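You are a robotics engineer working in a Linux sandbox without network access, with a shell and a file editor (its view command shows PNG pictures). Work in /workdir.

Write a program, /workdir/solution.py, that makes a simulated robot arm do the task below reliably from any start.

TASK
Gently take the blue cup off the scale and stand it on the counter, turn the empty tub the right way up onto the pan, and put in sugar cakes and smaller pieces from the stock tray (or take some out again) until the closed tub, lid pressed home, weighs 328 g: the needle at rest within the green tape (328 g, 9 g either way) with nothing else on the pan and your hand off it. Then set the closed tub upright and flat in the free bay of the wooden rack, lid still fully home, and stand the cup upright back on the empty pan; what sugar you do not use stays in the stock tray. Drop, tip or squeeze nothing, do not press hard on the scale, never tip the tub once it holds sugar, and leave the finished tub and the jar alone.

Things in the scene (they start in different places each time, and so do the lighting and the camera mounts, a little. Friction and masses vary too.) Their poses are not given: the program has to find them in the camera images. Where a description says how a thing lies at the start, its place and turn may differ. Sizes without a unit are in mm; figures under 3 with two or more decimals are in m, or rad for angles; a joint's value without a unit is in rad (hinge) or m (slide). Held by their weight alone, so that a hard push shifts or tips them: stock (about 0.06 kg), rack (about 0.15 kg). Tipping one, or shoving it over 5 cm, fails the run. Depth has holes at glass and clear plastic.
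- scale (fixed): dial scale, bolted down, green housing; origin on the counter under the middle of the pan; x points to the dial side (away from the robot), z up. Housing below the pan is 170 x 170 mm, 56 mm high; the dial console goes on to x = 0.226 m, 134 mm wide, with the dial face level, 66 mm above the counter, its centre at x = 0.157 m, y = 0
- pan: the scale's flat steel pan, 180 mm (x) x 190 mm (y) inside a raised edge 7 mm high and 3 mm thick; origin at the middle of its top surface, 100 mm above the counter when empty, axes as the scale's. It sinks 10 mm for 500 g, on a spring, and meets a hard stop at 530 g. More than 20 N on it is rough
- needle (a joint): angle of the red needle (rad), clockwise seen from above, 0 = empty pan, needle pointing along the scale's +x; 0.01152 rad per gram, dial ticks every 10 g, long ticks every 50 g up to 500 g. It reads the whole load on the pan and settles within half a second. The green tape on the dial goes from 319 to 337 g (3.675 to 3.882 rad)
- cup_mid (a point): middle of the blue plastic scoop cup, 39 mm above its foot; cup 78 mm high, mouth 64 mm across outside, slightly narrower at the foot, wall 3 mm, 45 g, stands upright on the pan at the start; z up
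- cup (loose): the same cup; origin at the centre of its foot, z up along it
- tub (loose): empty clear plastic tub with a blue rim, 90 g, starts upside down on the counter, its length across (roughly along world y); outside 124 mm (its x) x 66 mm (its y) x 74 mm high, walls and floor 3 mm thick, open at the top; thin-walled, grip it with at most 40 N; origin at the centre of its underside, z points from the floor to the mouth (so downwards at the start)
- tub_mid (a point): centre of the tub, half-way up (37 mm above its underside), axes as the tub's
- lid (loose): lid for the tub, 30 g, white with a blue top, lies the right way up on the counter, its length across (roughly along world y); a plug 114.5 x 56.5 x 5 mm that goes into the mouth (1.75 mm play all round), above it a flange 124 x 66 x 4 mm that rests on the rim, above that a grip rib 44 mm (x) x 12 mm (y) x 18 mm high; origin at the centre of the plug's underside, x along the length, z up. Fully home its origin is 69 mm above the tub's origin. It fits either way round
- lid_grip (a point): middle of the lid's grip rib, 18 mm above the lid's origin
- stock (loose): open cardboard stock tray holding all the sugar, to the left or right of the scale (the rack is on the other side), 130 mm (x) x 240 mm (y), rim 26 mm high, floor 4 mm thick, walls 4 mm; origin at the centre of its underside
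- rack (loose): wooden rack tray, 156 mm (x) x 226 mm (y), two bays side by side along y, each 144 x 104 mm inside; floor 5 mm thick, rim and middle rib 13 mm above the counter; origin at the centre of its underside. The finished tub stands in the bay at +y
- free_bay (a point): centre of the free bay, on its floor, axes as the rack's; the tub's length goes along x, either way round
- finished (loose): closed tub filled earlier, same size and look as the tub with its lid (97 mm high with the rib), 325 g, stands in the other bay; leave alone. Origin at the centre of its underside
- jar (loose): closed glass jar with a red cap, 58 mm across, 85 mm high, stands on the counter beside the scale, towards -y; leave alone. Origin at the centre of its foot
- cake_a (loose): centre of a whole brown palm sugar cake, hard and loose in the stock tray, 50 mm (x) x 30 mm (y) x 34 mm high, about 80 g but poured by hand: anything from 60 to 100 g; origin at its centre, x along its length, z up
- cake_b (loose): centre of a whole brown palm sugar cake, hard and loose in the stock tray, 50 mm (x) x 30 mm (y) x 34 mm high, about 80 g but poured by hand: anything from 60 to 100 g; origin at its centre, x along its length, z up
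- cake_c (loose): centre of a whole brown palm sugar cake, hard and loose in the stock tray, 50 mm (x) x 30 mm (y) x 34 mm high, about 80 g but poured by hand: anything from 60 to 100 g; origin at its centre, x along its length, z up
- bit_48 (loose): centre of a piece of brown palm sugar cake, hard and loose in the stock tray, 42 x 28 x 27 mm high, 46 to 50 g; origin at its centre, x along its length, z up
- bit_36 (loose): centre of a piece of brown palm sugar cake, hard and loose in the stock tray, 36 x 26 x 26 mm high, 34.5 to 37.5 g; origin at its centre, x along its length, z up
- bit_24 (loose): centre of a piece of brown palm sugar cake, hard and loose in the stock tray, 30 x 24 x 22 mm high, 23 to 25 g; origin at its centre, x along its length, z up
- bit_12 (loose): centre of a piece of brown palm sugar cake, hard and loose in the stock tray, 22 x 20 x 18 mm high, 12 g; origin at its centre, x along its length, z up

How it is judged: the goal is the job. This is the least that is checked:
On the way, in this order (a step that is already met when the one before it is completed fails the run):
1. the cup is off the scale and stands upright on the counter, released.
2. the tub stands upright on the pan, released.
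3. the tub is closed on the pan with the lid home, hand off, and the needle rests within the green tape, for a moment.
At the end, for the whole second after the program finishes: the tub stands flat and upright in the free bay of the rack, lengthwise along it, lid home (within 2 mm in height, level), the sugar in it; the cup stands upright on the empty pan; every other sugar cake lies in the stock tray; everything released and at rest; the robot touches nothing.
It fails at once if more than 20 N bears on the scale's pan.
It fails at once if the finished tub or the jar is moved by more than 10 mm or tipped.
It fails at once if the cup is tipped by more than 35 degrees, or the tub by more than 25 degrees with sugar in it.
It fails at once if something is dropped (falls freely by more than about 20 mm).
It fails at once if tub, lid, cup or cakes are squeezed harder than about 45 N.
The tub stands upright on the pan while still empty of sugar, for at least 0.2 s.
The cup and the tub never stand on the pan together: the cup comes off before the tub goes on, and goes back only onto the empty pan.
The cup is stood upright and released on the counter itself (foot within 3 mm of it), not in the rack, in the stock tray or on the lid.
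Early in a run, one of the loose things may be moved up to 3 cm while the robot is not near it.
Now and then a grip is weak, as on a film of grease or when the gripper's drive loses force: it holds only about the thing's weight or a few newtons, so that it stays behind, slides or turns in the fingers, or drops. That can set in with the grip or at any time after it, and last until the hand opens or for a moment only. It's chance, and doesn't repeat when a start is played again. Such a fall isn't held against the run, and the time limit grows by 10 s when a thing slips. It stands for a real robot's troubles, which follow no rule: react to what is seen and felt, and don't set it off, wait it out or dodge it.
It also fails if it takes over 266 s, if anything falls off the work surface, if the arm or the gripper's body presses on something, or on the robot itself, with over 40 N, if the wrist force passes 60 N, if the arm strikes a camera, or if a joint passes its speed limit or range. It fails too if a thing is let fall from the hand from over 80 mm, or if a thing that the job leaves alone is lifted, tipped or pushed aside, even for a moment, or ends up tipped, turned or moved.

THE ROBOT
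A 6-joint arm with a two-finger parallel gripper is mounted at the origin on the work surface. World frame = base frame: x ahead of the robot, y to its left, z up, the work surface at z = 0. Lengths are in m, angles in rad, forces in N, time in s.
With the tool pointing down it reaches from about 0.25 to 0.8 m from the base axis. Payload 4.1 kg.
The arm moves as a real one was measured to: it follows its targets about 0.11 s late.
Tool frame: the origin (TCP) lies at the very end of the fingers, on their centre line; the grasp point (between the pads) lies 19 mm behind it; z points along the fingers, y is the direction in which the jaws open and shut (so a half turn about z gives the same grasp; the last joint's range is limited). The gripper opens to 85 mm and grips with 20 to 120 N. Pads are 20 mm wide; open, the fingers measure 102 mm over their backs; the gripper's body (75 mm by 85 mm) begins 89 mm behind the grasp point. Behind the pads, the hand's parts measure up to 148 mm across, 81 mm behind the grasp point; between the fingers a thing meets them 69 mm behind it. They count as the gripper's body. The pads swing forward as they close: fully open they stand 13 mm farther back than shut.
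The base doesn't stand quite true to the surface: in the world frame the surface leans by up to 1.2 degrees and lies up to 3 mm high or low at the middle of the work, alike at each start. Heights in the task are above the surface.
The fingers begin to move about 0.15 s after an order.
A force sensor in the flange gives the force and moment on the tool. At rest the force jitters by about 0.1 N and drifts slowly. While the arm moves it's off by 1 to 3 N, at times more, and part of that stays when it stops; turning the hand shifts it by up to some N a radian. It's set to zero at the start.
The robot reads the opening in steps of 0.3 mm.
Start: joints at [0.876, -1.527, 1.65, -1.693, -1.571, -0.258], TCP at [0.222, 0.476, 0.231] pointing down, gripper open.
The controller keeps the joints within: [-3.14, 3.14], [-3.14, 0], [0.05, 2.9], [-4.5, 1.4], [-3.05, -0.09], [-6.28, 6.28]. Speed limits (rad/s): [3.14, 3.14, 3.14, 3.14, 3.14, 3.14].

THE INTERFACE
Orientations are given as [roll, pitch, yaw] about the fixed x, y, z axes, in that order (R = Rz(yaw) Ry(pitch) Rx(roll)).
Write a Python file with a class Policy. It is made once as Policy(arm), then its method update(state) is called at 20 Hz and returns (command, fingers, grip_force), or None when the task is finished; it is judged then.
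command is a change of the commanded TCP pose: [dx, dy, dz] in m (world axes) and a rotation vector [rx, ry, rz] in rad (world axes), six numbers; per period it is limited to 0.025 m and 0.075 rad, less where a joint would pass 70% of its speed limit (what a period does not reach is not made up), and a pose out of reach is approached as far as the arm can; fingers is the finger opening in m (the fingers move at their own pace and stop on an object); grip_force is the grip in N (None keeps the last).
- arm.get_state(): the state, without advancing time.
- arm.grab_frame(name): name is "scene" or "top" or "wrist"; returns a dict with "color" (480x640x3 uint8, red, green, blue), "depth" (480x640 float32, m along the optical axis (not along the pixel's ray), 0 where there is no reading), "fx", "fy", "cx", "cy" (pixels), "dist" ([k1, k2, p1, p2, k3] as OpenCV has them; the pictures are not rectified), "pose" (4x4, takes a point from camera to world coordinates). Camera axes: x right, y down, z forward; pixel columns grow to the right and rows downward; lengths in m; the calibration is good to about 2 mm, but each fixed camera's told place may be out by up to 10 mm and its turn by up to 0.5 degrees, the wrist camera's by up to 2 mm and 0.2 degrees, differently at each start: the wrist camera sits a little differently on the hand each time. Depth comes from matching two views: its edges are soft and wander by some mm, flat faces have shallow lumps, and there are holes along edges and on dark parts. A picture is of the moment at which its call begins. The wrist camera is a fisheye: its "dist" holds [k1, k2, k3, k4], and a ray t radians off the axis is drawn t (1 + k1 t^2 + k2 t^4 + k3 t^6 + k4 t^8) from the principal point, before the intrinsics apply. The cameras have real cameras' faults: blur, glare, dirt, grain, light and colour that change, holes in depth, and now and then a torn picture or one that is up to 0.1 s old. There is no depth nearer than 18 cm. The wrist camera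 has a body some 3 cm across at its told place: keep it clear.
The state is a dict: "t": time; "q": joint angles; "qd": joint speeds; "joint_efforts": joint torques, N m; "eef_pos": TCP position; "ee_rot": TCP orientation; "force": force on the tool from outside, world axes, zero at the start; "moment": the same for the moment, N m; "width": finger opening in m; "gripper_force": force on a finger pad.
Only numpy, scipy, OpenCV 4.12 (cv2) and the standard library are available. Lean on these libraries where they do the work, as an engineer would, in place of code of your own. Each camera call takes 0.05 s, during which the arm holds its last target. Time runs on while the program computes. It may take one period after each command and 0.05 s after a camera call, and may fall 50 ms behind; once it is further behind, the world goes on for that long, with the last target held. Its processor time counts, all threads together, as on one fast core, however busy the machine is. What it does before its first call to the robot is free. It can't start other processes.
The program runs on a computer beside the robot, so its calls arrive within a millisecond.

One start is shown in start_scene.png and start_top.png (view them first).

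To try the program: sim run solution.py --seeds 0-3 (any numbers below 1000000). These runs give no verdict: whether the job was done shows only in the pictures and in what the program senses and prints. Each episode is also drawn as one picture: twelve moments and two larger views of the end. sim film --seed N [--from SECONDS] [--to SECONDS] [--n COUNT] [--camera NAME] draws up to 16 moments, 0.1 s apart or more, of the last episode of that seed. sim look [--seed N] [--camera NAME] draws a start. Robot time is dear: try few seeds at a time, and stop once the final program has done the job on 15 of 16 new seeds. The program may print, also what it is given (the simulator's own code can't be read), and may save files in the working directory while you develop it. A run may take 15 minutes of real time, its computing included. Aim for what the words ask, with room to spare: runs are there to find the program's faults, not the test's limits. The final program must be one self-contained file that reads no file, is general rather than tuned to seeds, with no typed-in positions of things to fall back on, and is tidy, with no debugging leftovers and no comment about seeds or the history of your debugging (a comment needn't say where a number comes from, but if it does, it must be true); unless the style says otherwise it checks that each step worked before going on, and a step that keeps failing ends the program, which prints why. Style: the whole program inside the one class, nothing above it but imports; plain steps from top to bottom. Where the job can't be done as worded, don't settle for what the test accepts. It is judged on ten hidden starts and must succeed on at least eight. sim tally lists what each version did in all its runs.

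View /workdir/start_scene.png

View /workdir/start_top.png

```bash
cd /workdir; ls -la; sim --help; sim run --help; sim film --help; sim look --help; nproc; python3 -V
```

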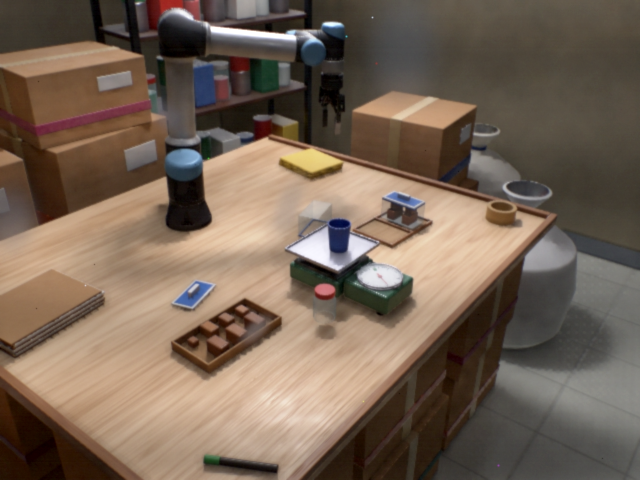

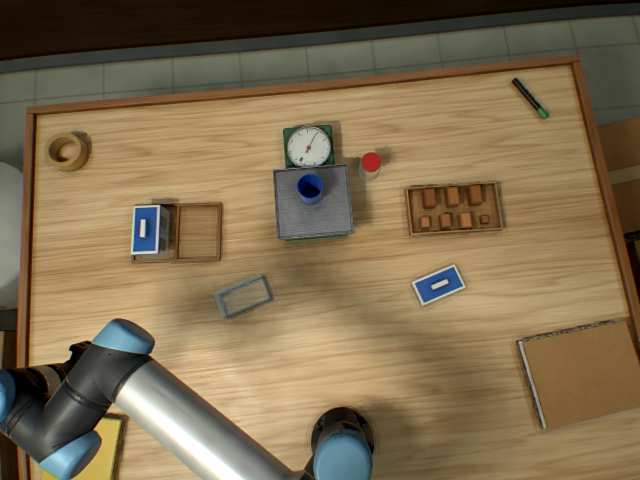

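```text
total 724
drwxr-xr-x  3 agent agent   4096 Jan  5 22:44 .
drwxr-xr-x 23 root  root    4096 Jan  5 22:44 ..
drwxr-xr-x  2 agent agent   4096 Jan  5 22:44 pics
-rw-r--r--  1 agent agent 385130 Jan  1  1970 start_scene.png
-rw-r--r--  1 agent agent 338124 Jan  1  1970 start_top.png
usage: sim [-h] {run,look,film,tally} ...

positional arguments:
  {run,look,film,tally}

options:
  -h, --help            show this help message and exit
usage: sim run [-h] [--seeds SEEDS] [--film] program

positional arguments:
  program

options:
  -h, --help     show this help message and exit
  --seeds SEEDS
  --film
usage: sim film [-h] [--seed SEED] [--from START] [--to STOP] [--n N]
                [--camera CAMERA]

options:
  -h, --help       show this help message and exit
  --seed SEED
  --from START
  --to STOP
  --n N
  --camera CAMERA
usage: sim look [-h] [--seed SEED] [--camera CAMERA]

options:
  -h, --help       show this help message and exit
  --seed SEED
  --camera CAMERA
4
Python 3.13.15
```

```bash
cd /workdir; mkdir -p data; cat > cap.py <<'E'
import numpy as np, pickle, time
class Policy:
    def __init__(s, arm):
        s.arm=arm
    def update(s, st):
        d={n:s.arm.grab_frame(n) for n in ("top","scene","wrist")}
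        d['st']=st
        import os
        k=len([f for f in os.listdir('/workdir/data') if f.startswith('start')])
        name='/workdir/data/start_%d.pkl'%int(abs(d['top']['pose'][0,3])*1e6)
        pickle.dump(d,open(name,'wb'))
        print(name)
        np.set_printoptions(precision=4,suppress=True)
        print(st)
        for n in ("top","scene","wrist"):
            print(n,{k:v for k,v in d[n].items() if k not in('color','depth')})
        return None
E
time sim run cap.py --seeds 0-7 > cap.log; head -60 cap.log; grep pkl cap.log; ls data pics; python3 -c "import cv2,scipy,matplotlib"
```

```text
seed 0: ran (1.45 s)
  peaks (forces smoothed over 0.04 s; joint_speed as a share of its limit): {'wrist_N': 0.03, 'joint_speed': 0.0}
  printed:
    /workdir/data/start_258885.pkl
    {'t': 0.0, 'q': array([ 0.8759, -1.5271,  1.6496, -1.6932, -1.5708, -0.2581]), 'qd': array([ 0.0006,  0.0001, -0.0005, -0.0009,  0.0001, -0.0005]), 'joint_efforts': array([  0.4166, -24.8541, -22.9481,  -2.5509,   0.0242,   0.0137]), 'eef_pos': array([0.2221, 0.4757, 0.2312]), 'ee_rot': array([-3.1416,  0.0001,  1.134 ]), 'force': array([0., 0., 0.]), 'moment': array([-0.0001, -0.0011,  0.0006]), 'gripper_force': 0.0, 'width': 0.08532400000000001}
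    top {'fx': 477.0, 'fy': 477.0, 'cx': 327.0, 'cy': 213.9, 'dist': array([ 0.16, -0.22,  0.  ,  0.  ,  0.  ]), 'pose': array([[-0.0263, -0.9718,  0.2343,  0.2589],
           [-0.9996,  0.0246, -0.0101, -0.0017],
           [ 0.0041, -0.2345, -0.9721,  1.2741],
           [ 0.    ,  0.    ,  0.    ,  1.    ]])}
    scene {'fx': 608.2933333333333, 'fy': 607.6533333333333, 'cx': 315.44666666666666, 'cy': 242.64666666666668, 'dist': array([0., 0., 0., 0., 0.]), 'pose': array([[ 0.7924,  0.3154, -0.5221,  1.4024],
           [ 0.6099, -0.3992,  0.6846, -1.1427],
           [ 0.0074, -0.8609, -0.5087,  0.9595],
           [ 0.    ,  0.    ,  0.    ,  1.    ]])}
    wrist {'fx': 152.5, 'fy': 152.2, 'cx': 320.5, 'cy': 237.15, 'dist': array([ 0.1013, -0.0175,  0.    ,  0.    ]), 'pose': array([[ 0.9057, -0.4092, -0.1109,  0.255 ],
           [-0.4239, -0.8744, -0.2362,  0.5482],
           [-0.0004,  0.2609, -0.9654,  0.4192],
           [ 0.    ,  0.    ,  0.    ,  1.    ]])}
seed 1: ran (1.45 s)
  peaks (forces smoothed over 0.04 s; joint_speed as a share of its limit): {'wrist_N': 0.03, 'joint_speed': 0.0}
  printed:
    /workdir/data/start_236213.pkl
    {'t': 0.0, 'q': array([ 0.8759, -1.5271,  1.6496, -1.6932, -1.5708, -0.2581]), 'qd': array([ 0.    ,  0.0005, -0.0004, -0.0006,  0.0016,  0.0002]), 'joint_efforts': array([  0.424 , -24.8987, -22.9313,  -2.5458,   0.0618,   0.0317]), 'eef_pos': array([0.2221, 0.4757, 0.2312]), 'ee_rot': array([-3.1416,  0.0001,  1.134 ]), 'force': array([0., 0., 0.]), 'moment': array([0.0124, 0.0083, 0.0047]), 'gripper_force': 0.0, 'width': 0.08532400000000001}
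    top {'fx': 477.0, 'fy': 477.0, 'cx': 327.0, 'cy': 213.9, 'dist': array([ 0.16, -0.22,  0.  ,  0.  ,  0.  ]), 'pose': array([[-0.0375, -0.9696,  0.2418,  0.2362],
           [-0.9993,  0.0378, -0.0033,  0.0105],
           [-0.006 , -0.2417, -0.9703,  1.2916],
           [ 0.    ,  0.    ,  0.    ,  1.    ]])}
    scene {'fx': 608.2933333333333, 'fy': 607.6533333333333, 'cx': 315.44666666666666, 'cy': 242.64666666666668, 'dist': array([0., 0., 0., 0., 0.]), 'pose': array([[ 0.7948,  0.3082, -0.5228,  1.4074],
           [ 0.6066, -0.3817,  0.6973, -1.1633],
           [ 0.0153, -0.8714, -0.4904,  0.9175],
           [ 0.    ,  0.    ,  0.    ,  1.    ]])}
    wrist {'fx': 152.5, 'fy': 152.2, 'cx': 320.5, 'cy': 237.15, 'dist': array([ 0.1013, -0.0175,  0.    ,  0.    ]), 'pose': array([[ 0.9057, -0.4092, -0.1109,  0.255 ],
           [-0.4239, -0.8744, -0.2362,  0.5482],
           [-0.0004,  0.2609, -0.9654,  0.4192],
           [ 0.    ,  0.    ,  0.    ,  1.    ]])}
seed 2: ran (1.45 s)
  peaks (forces smoothed over 0.04 s; joint_speed as a share of its limit): {'wrist_N': 0.03, 'joint_speed': 0.0}
  printed:
    /workdir/data/start_251027.pkl
    {'t': 0.0, 'q': array([ 0.8759, -1.5271,  1.6496, -1.6932, -1.5708, -0.2581]), 'qd': array([-0.0001, -0.    ,  0.0008, -0.0003,  0.0012, -0.0011]), 'joint_efforts': array([  0.4167, -24.9287, -22.9494,  -2.5515,   0.0273,  -0.0244]), 'eef_pos': array([0.2221, 0.4757, 0.2312]), 'ee_rot': array([-3.1416,  0.0001,  1.134 ]), 'force': array([0., 0., 0.]), 'moment': array([-0.0002,  0.0018,  0.0014]), 'gripper_force': 0.0, 'width': 0.08532400000000001}
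    top {'fx': 477.0, 'fy': 477.0, 'cx': 327.0, 'cy': 213.9, 'dist': array([ 0.16, -0.22,  0.  ,  0.  ,  0.  ]), 'pose': array([[-0.092 , -0.9666,  0.2393,  0.251 ],
           [-0.9957,  0.0875, -0.0293,  0.0256],
           [ 0.0074, -0.241 , -0.9705,  1.3015],
           [ 0.    ,  0.    ,  0.    ,  1.    ]])}
    scene {'fx': 608.2933333333333, 'fy': 607.6533333333333, 'cx': 315.44666666666666, 'cy': 242.64666666666668, 'dist': array([0., 0., 0., 0., 0.]), 'pose': array([[ 0.7925,  0.3002, -0.5309,  1.4206],
           [ 0.6097, -0.4107,  0.6779, -1.1335],
           [-0.0145, -0.8609, -0.5085,  0.9414],
           [ 0.    ,  0.    ,  0.    ,  1.    ]])}
    wrist {'fx': 152.5, 'fy': 152.2, 'cx': 320.5, 'cy': 237.15, 'dist': array([ 0.1013, -0.0175,  0.    ,  0.    ]), 'pose': array([[ 0.9057, -0.4092, -0.1109,  0.255 ],
           [-0.4239, -0.8744, -0.2362,  0.5482],
           [-0.0004,  0.2609, -0.9654,  0.4192],
           [ 0.    ,  0.    ,  0.    ,  1.    ]])}
seed 3: ran (1.45 s)
  peaks (forces smoothed over 0.04 s; joint_speed as a share of its limit): {'wrist_N': 0.03, 'joint_speed': 0.0}
  printed:
    /workdir/data/start_263589.pkl
    {'t': 0.0, 'q': array([ 0.8759, -1.5271,  1.6496, -1.6932, -1.5708, -0.2581]), 'qd': array([-0.0002,  0.0007,  0.0004, -0.0001,  0.0006, -0.0009]), 'joint_efforts': array([  0.3883, -24.979 , -22.9571,  -2.5134,   0.0433,  -0.0048]), 'eef_pos': array([0.2221, 0.4757, 0.2312]), 'ee_rot': array([-3.1416,  0.0001,  1.134 ]), 'force': array([0., 0., 0.]), 'moment': array([-0.0098,  0.0015,  0.0075]), 'gripper_force': 0.0, 'width': 0.08532400000000001}
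    top {'fx': 477.0, 'fy': 477.0, 'cx': 327.0, 'cy': 213.9, 'dist': array([ 0.16, -0.22,  0.  ,  0.  ,  0.  ]), 'pose': array([[ 0.0869, -0.974 ,  0.2094,  0.2636],
           [-0.996 , -0.0888,  0.0005,  0.009 ],
           [ 0.0181, -0.2086, -0.9778,  1.3018],
           [ 0.    ,  0.    ,  0.    ,  1.    ]])}
    /workdir/data/start_258885.pkl
    /workdir/data/start_236213.pkl
    /workdir/data/start_251027.pkl
    /workdir/data/start_263589.pkl
    /workdir/data/start_238068.pkl
    /workdir/data/start_248360.pkl
    /workdir/data/start_273690.pkl
    /workdir/data/start_232188.pkl
data:
start_232188.pkl
start_236213.pkl
start_238068.pkl
start_248360.pkl
start_251027.pkl
start_258885.pkl
start_263589.pkl
start_273690.pkl

pics:

real	0m12.635s
user	0m0.031s
sys	0m0.008s
Traceback (most recent call last):
  File "<string>", line 1, in <module>
    import cv2,scipy,matplotlib
ModuleNotFoundError: No module named 'matplotlib'
```

```bash
cd /workdir; i=0; for f in $(grep -o 'data/start.*pkl' cap.log); do mv $f data/s$i.pkl; i=$((i+1)); done; tail -5 cap.log; cat > ut.py <<'E'
import numpy as np, cv2, pickle
np.set_printoptions(precision=4,suppress=True,linewidth=160)
def load(n): return pickle.load(open(f'/workdir/data/{n}.pkl','rb'))
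def K(f): return np.array([[f['fx'],0,f['cx']],[0,f['fy'],f['cy']],[0,0,1]])
def proj(f,P):
    P=np.asarray(P,float); sh=P.shape[:-1]
    c=(P.reshape(-1,3)-f['pose'][:3,3])@f['pose'][:3,:3]
    d=f['dist']
    if len(d)==4:
        r=np.hypot(c[:,0],c[:,1])+1e-12; t=np.arctan2(r,c[:,2]); s=t*(1+d[0]*t**2+d[1]*t**4)/r
    else:
        r2=(c[:,0]**2+c[:,1]**2)/c[:,2]**2; s=(1+d[0]*r2+d[1]*r2**2)/c[:,2]
    return np.stack([c[:,0]*s*f['fx']+f['cx'],c[:,1]*s*f['fy']+f['cy']],-1).reshape(*sh,2)
def cloud(f):
    u,v=np.meshgrid(np.arange(640.),np.arange(480.)); p=np.stack([u,v],-1).reshape(-1,1,2)
    n=(cv2.fisheye.undistortPoints if len(f['dist'])==4 else cv2.undistortPoints)(p,K(f),f['dist']).reshape(480,640,2)
    c=np.dstack([n,np.ones((480,640))])*f['depth'][...,None]
    P=c@f['pose'][:3,:3].T+f['pose'][:3,3]; P[f['depth']==0]=np.nan
    return P
def ortho(f,z,x0=.15,x1=.95,y0=-.6,y1=.6,r=.002):
    X,Y=np.meshgrid(np.arange(x1,x0,-r),np.arange(y1,y0,-r),indexing='ij')
    uv=proj(f,np.dstack([X,Y,X*0+z])).astype('f4')
    return cv2.remap(f['color'],uv,None,cv2.INTER_CUBIC)
def save(n,im): cv2.imwrite('/workdir/'+n,im[...,::-1] if im.ndim==3 else im)
def tile(L,c):
    L=list(L)
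    while len(L)%c: L.append(L[0]*0)
    return np.vstack([np.hstack(L[i:i+c]) for i in range(0,len(L),c)])
def hm(z,a,b):
    im=cv2.applyColorMap(np.nan_to_num(np.clip((z-a)/(b-a),0,1)*255).astype('u1'),cv2.COLORMAP_TURBO)[...,::-1].copy(); im[np.isnan(z)]=0; return im
E
python3 -c "
from ut import *
D=[load('s%d'%i) for i in range(8)]
save('a.png',tile([ortho(d['top'],0) for d in D],3))
save('b.png',tile([hm(cloud(D[0]['top'])[...,2],-.02,.12),hm(cloud(D[0]['scene'])[...,2],-.02,.12),D[0]['wrist']['color'],hm(cloud(D[0]['wrist'])[...,2],-.02,.12)],2))
from scipy.spatial.transform import Rotation as R
st=D[0]['st'];T=np.eye(4);T[:3,:3]=R.from_euler('xyz',st['ee_rot']).as_matrix();T[:3,3]=st['eef_pos'];print(np.linalg.inv(T)@D[0]['wrist']['pose'])
"
```

View /workdir/a.png

View /workdir/b.png

```text
    wrist {'fx': 152.5, 'fy': 152.2, 'cx': 320.5, 'cy': 237.15, 'dist': array([ 0.1013, -0.0175,  0.    ,  0.    ]), 'pose': array([[ 0.9057, -0.4092, -0.1109,  0.255 ],
           [-0.4239, -0.8744, -0.2362,  0.5482],
           [-0.0004,  0.2609, -0.9654,  0.4192],
           [ 0.    ,  0.    ,  0.    ,  1.    ]])}
8 run
[[-0.001  -0.9654 -0.2608  0.0797]
 [ 1.     -0.0009 -0.0006 -0.0008]
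 [ 0.0004 -0.2608  0.9654 -0.1881]
 [ 0.      0.      0.      1.    ]]
```

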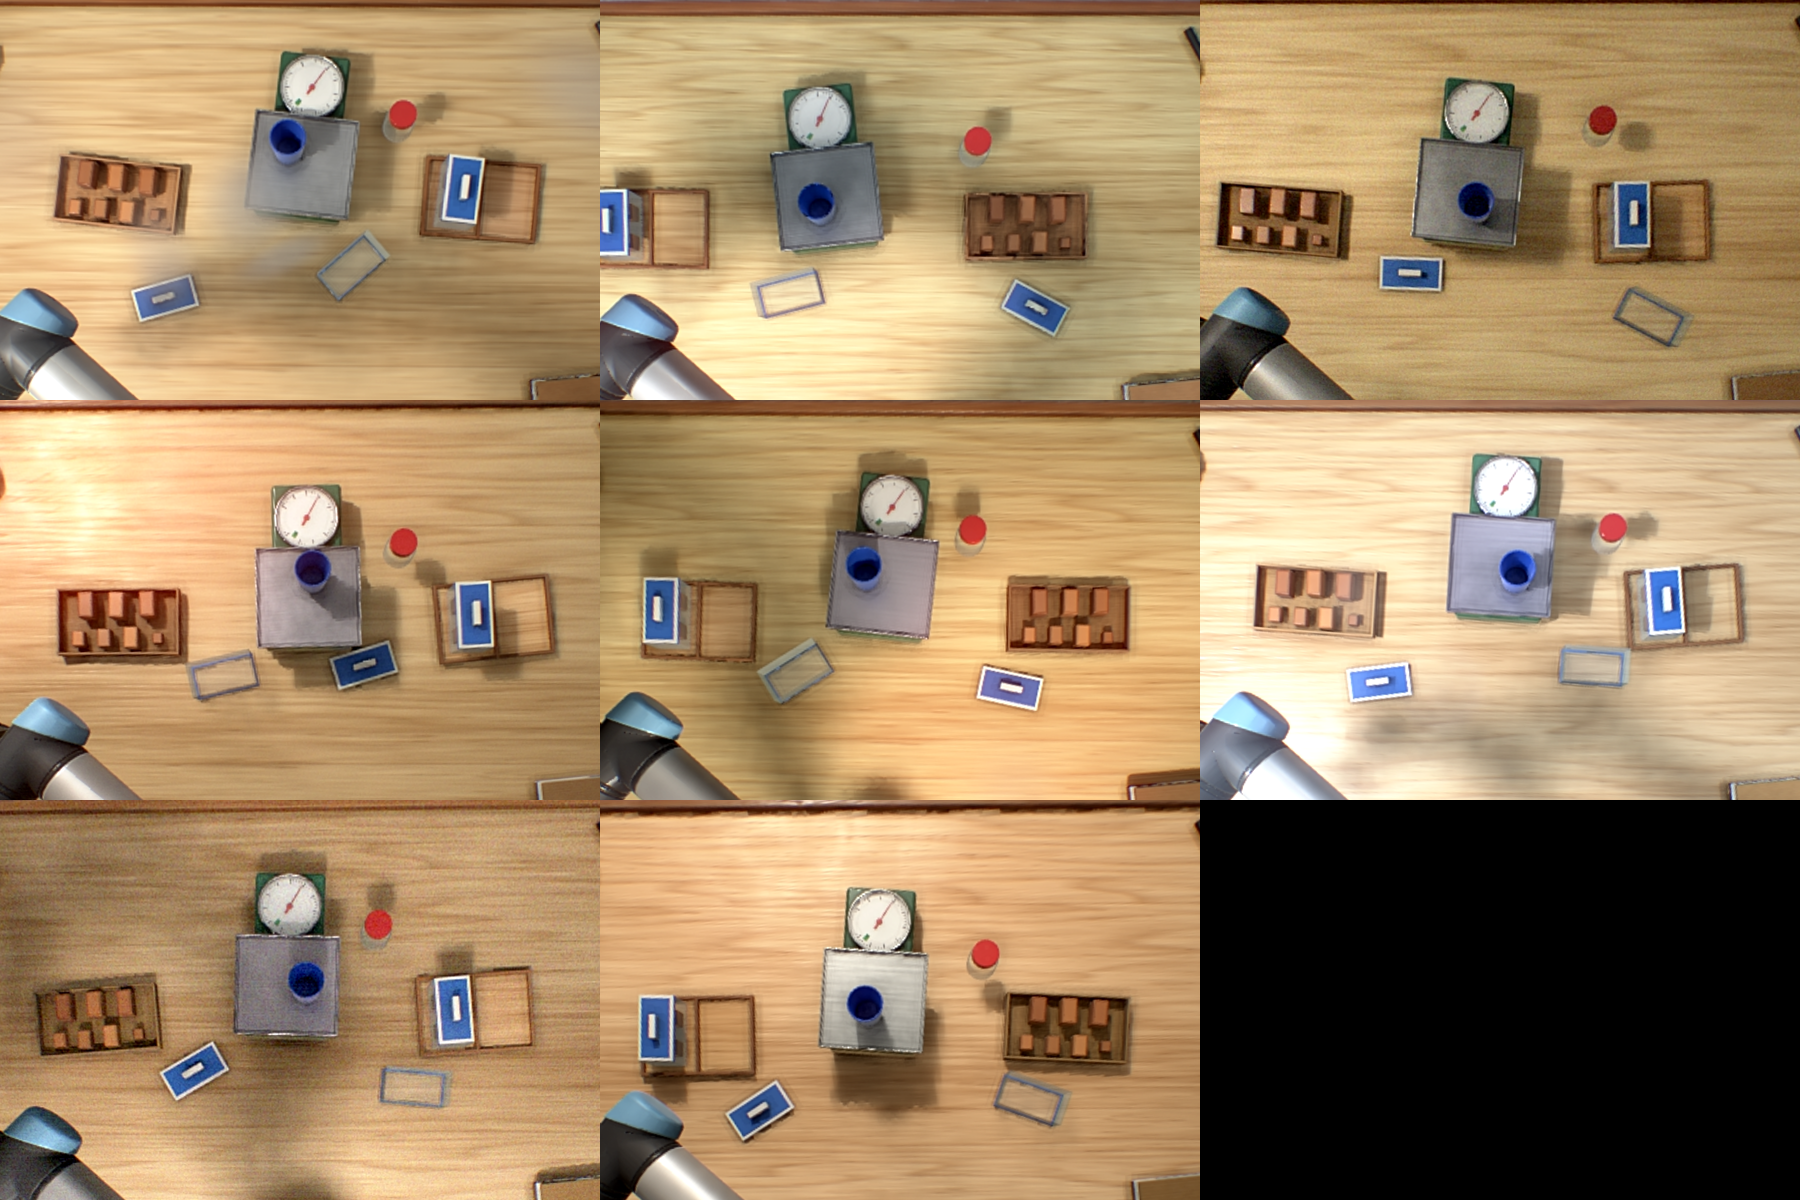

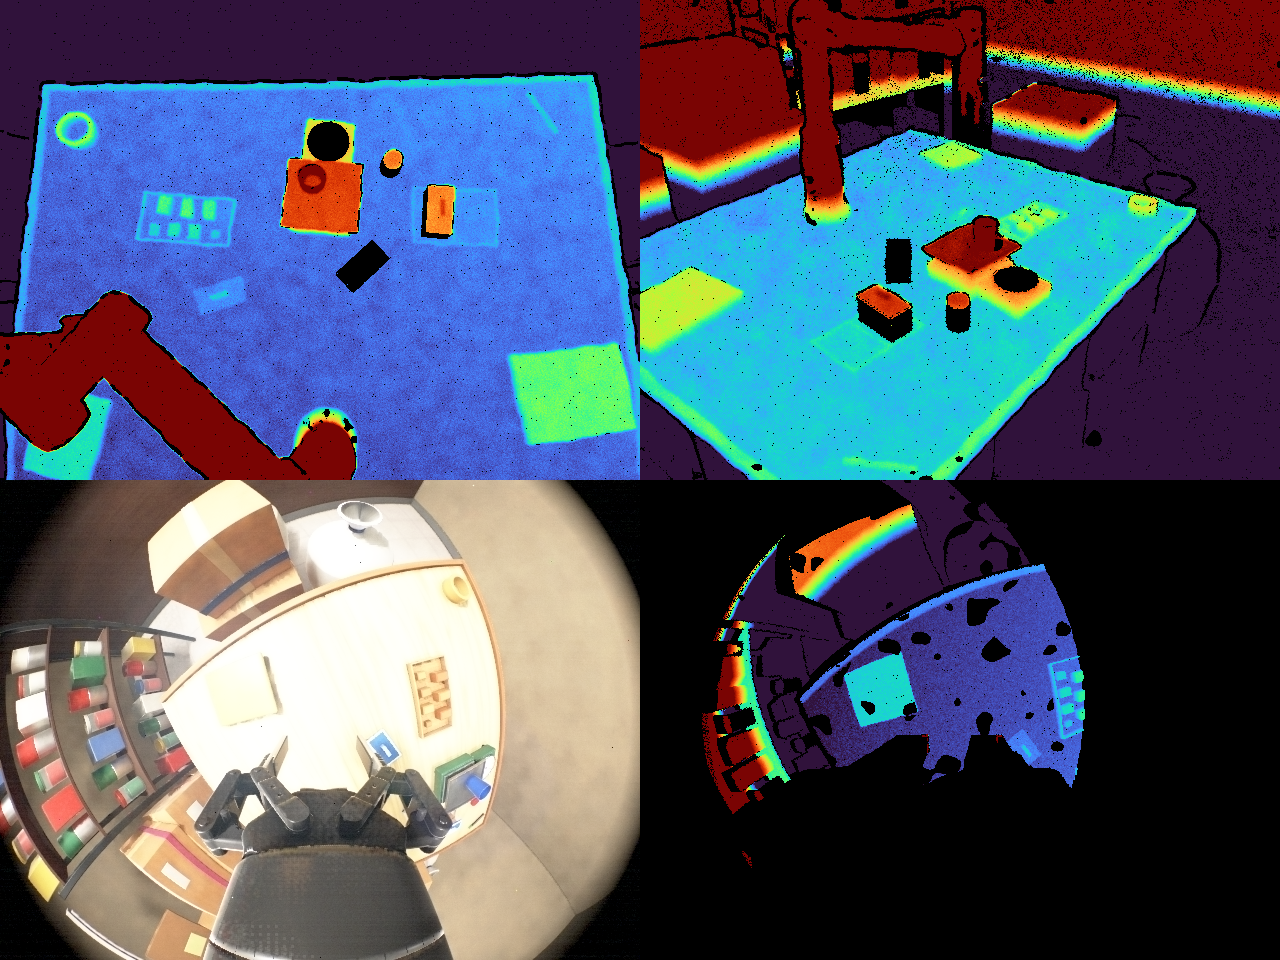

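```bash
cd /workdir; for i in $(seq 8 27); do sim look --seed $i --camera top; done | tail -3; ls pics | head -3; python3 -c "
from ut import *
import glob
L=[cv2.imread(f)[...,::-1] for f in sorted(glob.glob('pics/*top*'))]
print(L[0].shape)
save('a.png',tile([l[90:370,90:550] for l in L],4))
def fk(q,d,a):
    al=[np.pi/2,0,0,np.pi/2,-np.pi/2,0];T=np.diag([-1.,-1,1,1])
    for i in range(6):
        c,s,ca,sa=np.cos(q[i]),np.sin(q[i]),np.cos(al[i]),np.sin(al[i])
        T=T@np.array([[c,-s*ca,s*sa,a[i]*c],[s,c*ca,-c*sa,a[i]*s],[0,sa,ca,d[i]],[0,0,0,1]])
    return T
q=load('s0')['st']['q']
print(fk(q,[.1625,0,0,.1333,.0997,.0996],[0,-.425,-.3922,0,0,0]))
"
```

View /workdir/a.png

```text
picture: /workdir/pics/look_18.png
picture: /workdir/pics/look_19.png
picture: /workdir/pics/look_20.png
look_1.png
look_10.png
look_11.png
Traceback (most recent call last):
  File "<string>", line 5, in <module>
    print(L[0].shape)
          ~^^^
IndexError: list index out of range
```

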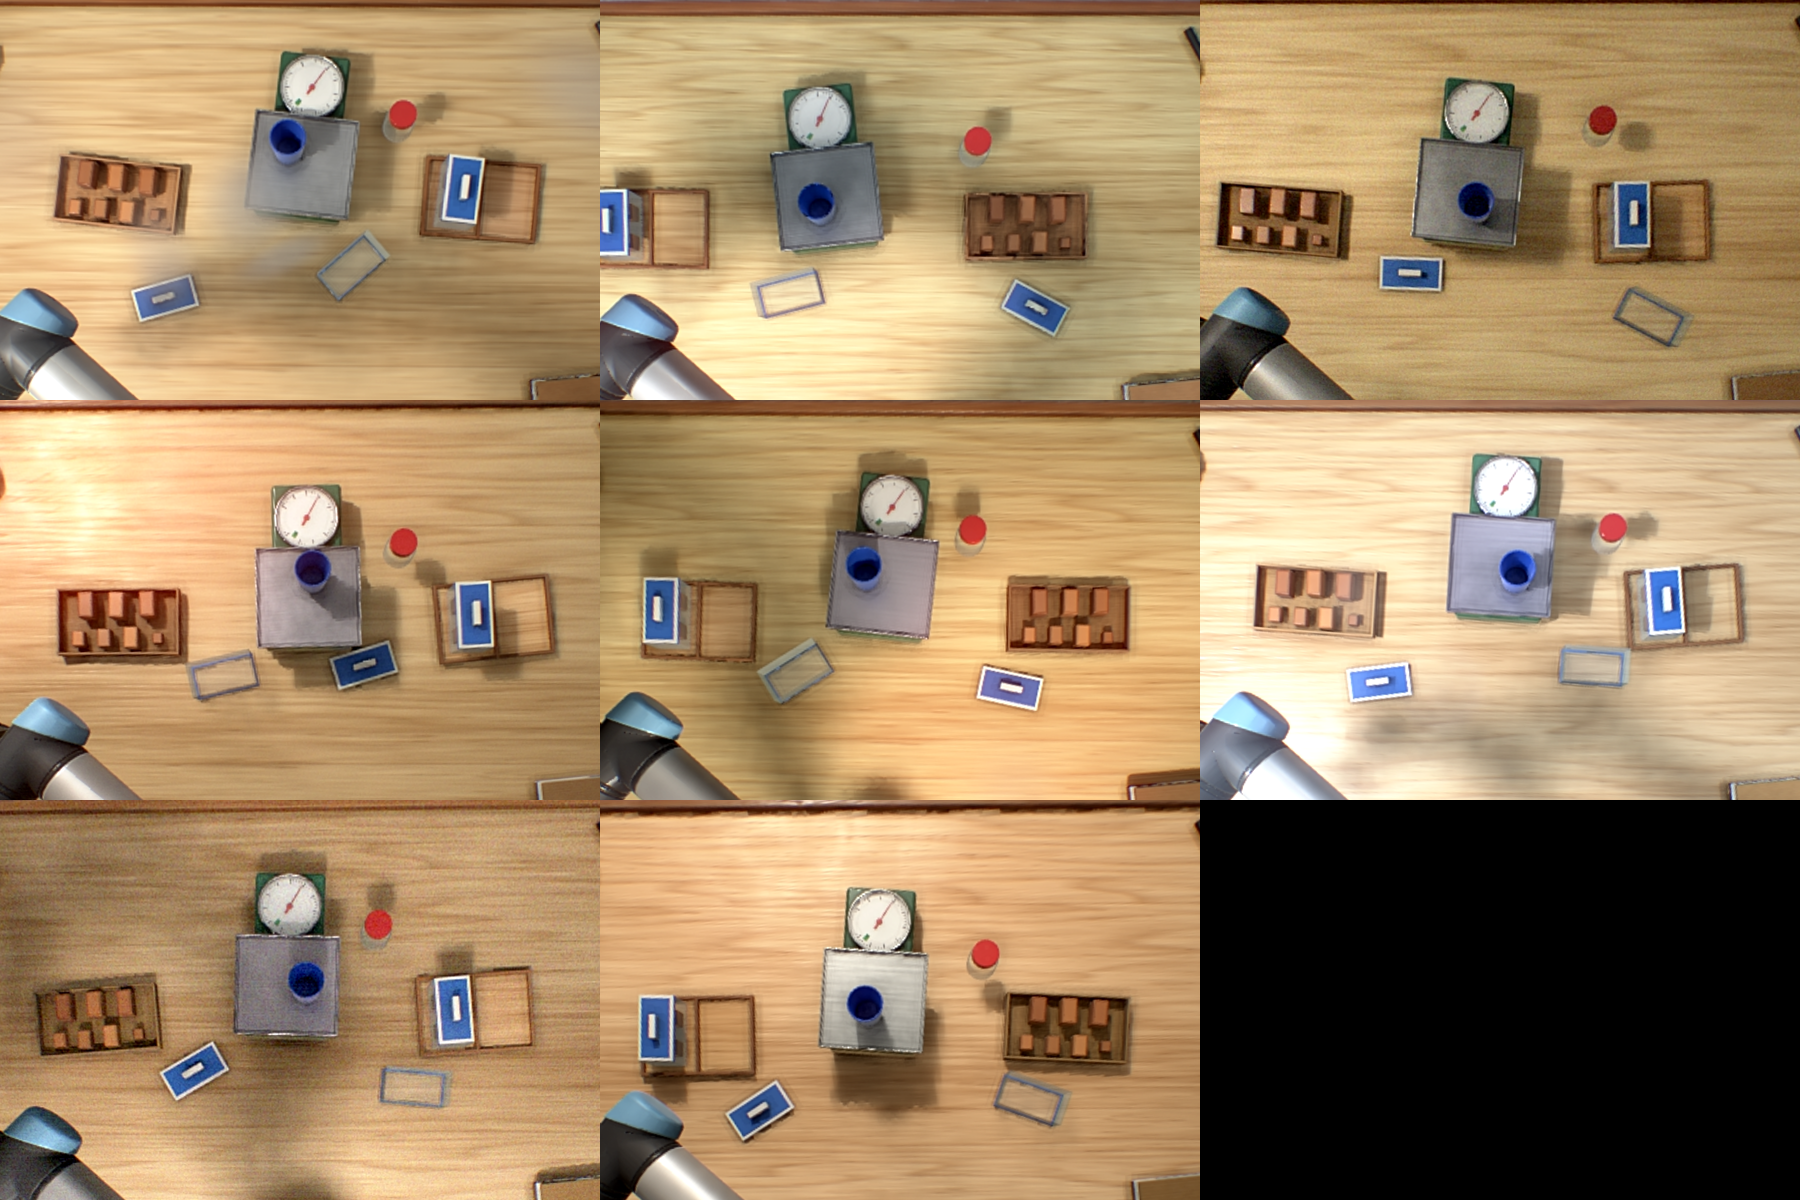

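```bash
cd /workdir; python3 -c "
from ut import *
L=[cv2.imread('pics/look_%d.png'%i)[...,::-1] for i in range(1,21)]
print(L[0].shape)
save('a.png',tile([l[90:370,90:550] for l in L],4))
def fk(q,d,a):
    al=[np.pi/2,0,0,np.pi/2,-np.pi/2,0];T=np.diag([-1.,-1,1,1])
    for i in range(6):
        c,s,ca,sa=np.cos(q[i]),np.sin(q[i]),np.cos(al[i]),np.sin(al[i])
        T=T@np.array([[c,-s*ca,s*sa,a[i]*c],[s,c*ca,-c*sa,a[i]*s],[0,sa,ca,d[i]],[0,0,0,1]])
    return T
q=load('s0')['st']['q']
print(fk(q,[.1625,0,0,.1333,.0997,.0996],[0,-.425,-.3922,0,0,0]))
"
```

View /workdir/a.png

```text
(480, 640, 3)
[[ 0.9061 -0.423  -0.0001  0.2226]
 [-0.423  -0.9061 -0.0001  0.4752]
 [-0.      0.0001 -1.      0.4396]
 [ 0.      0.      0.      1.    ]]
```

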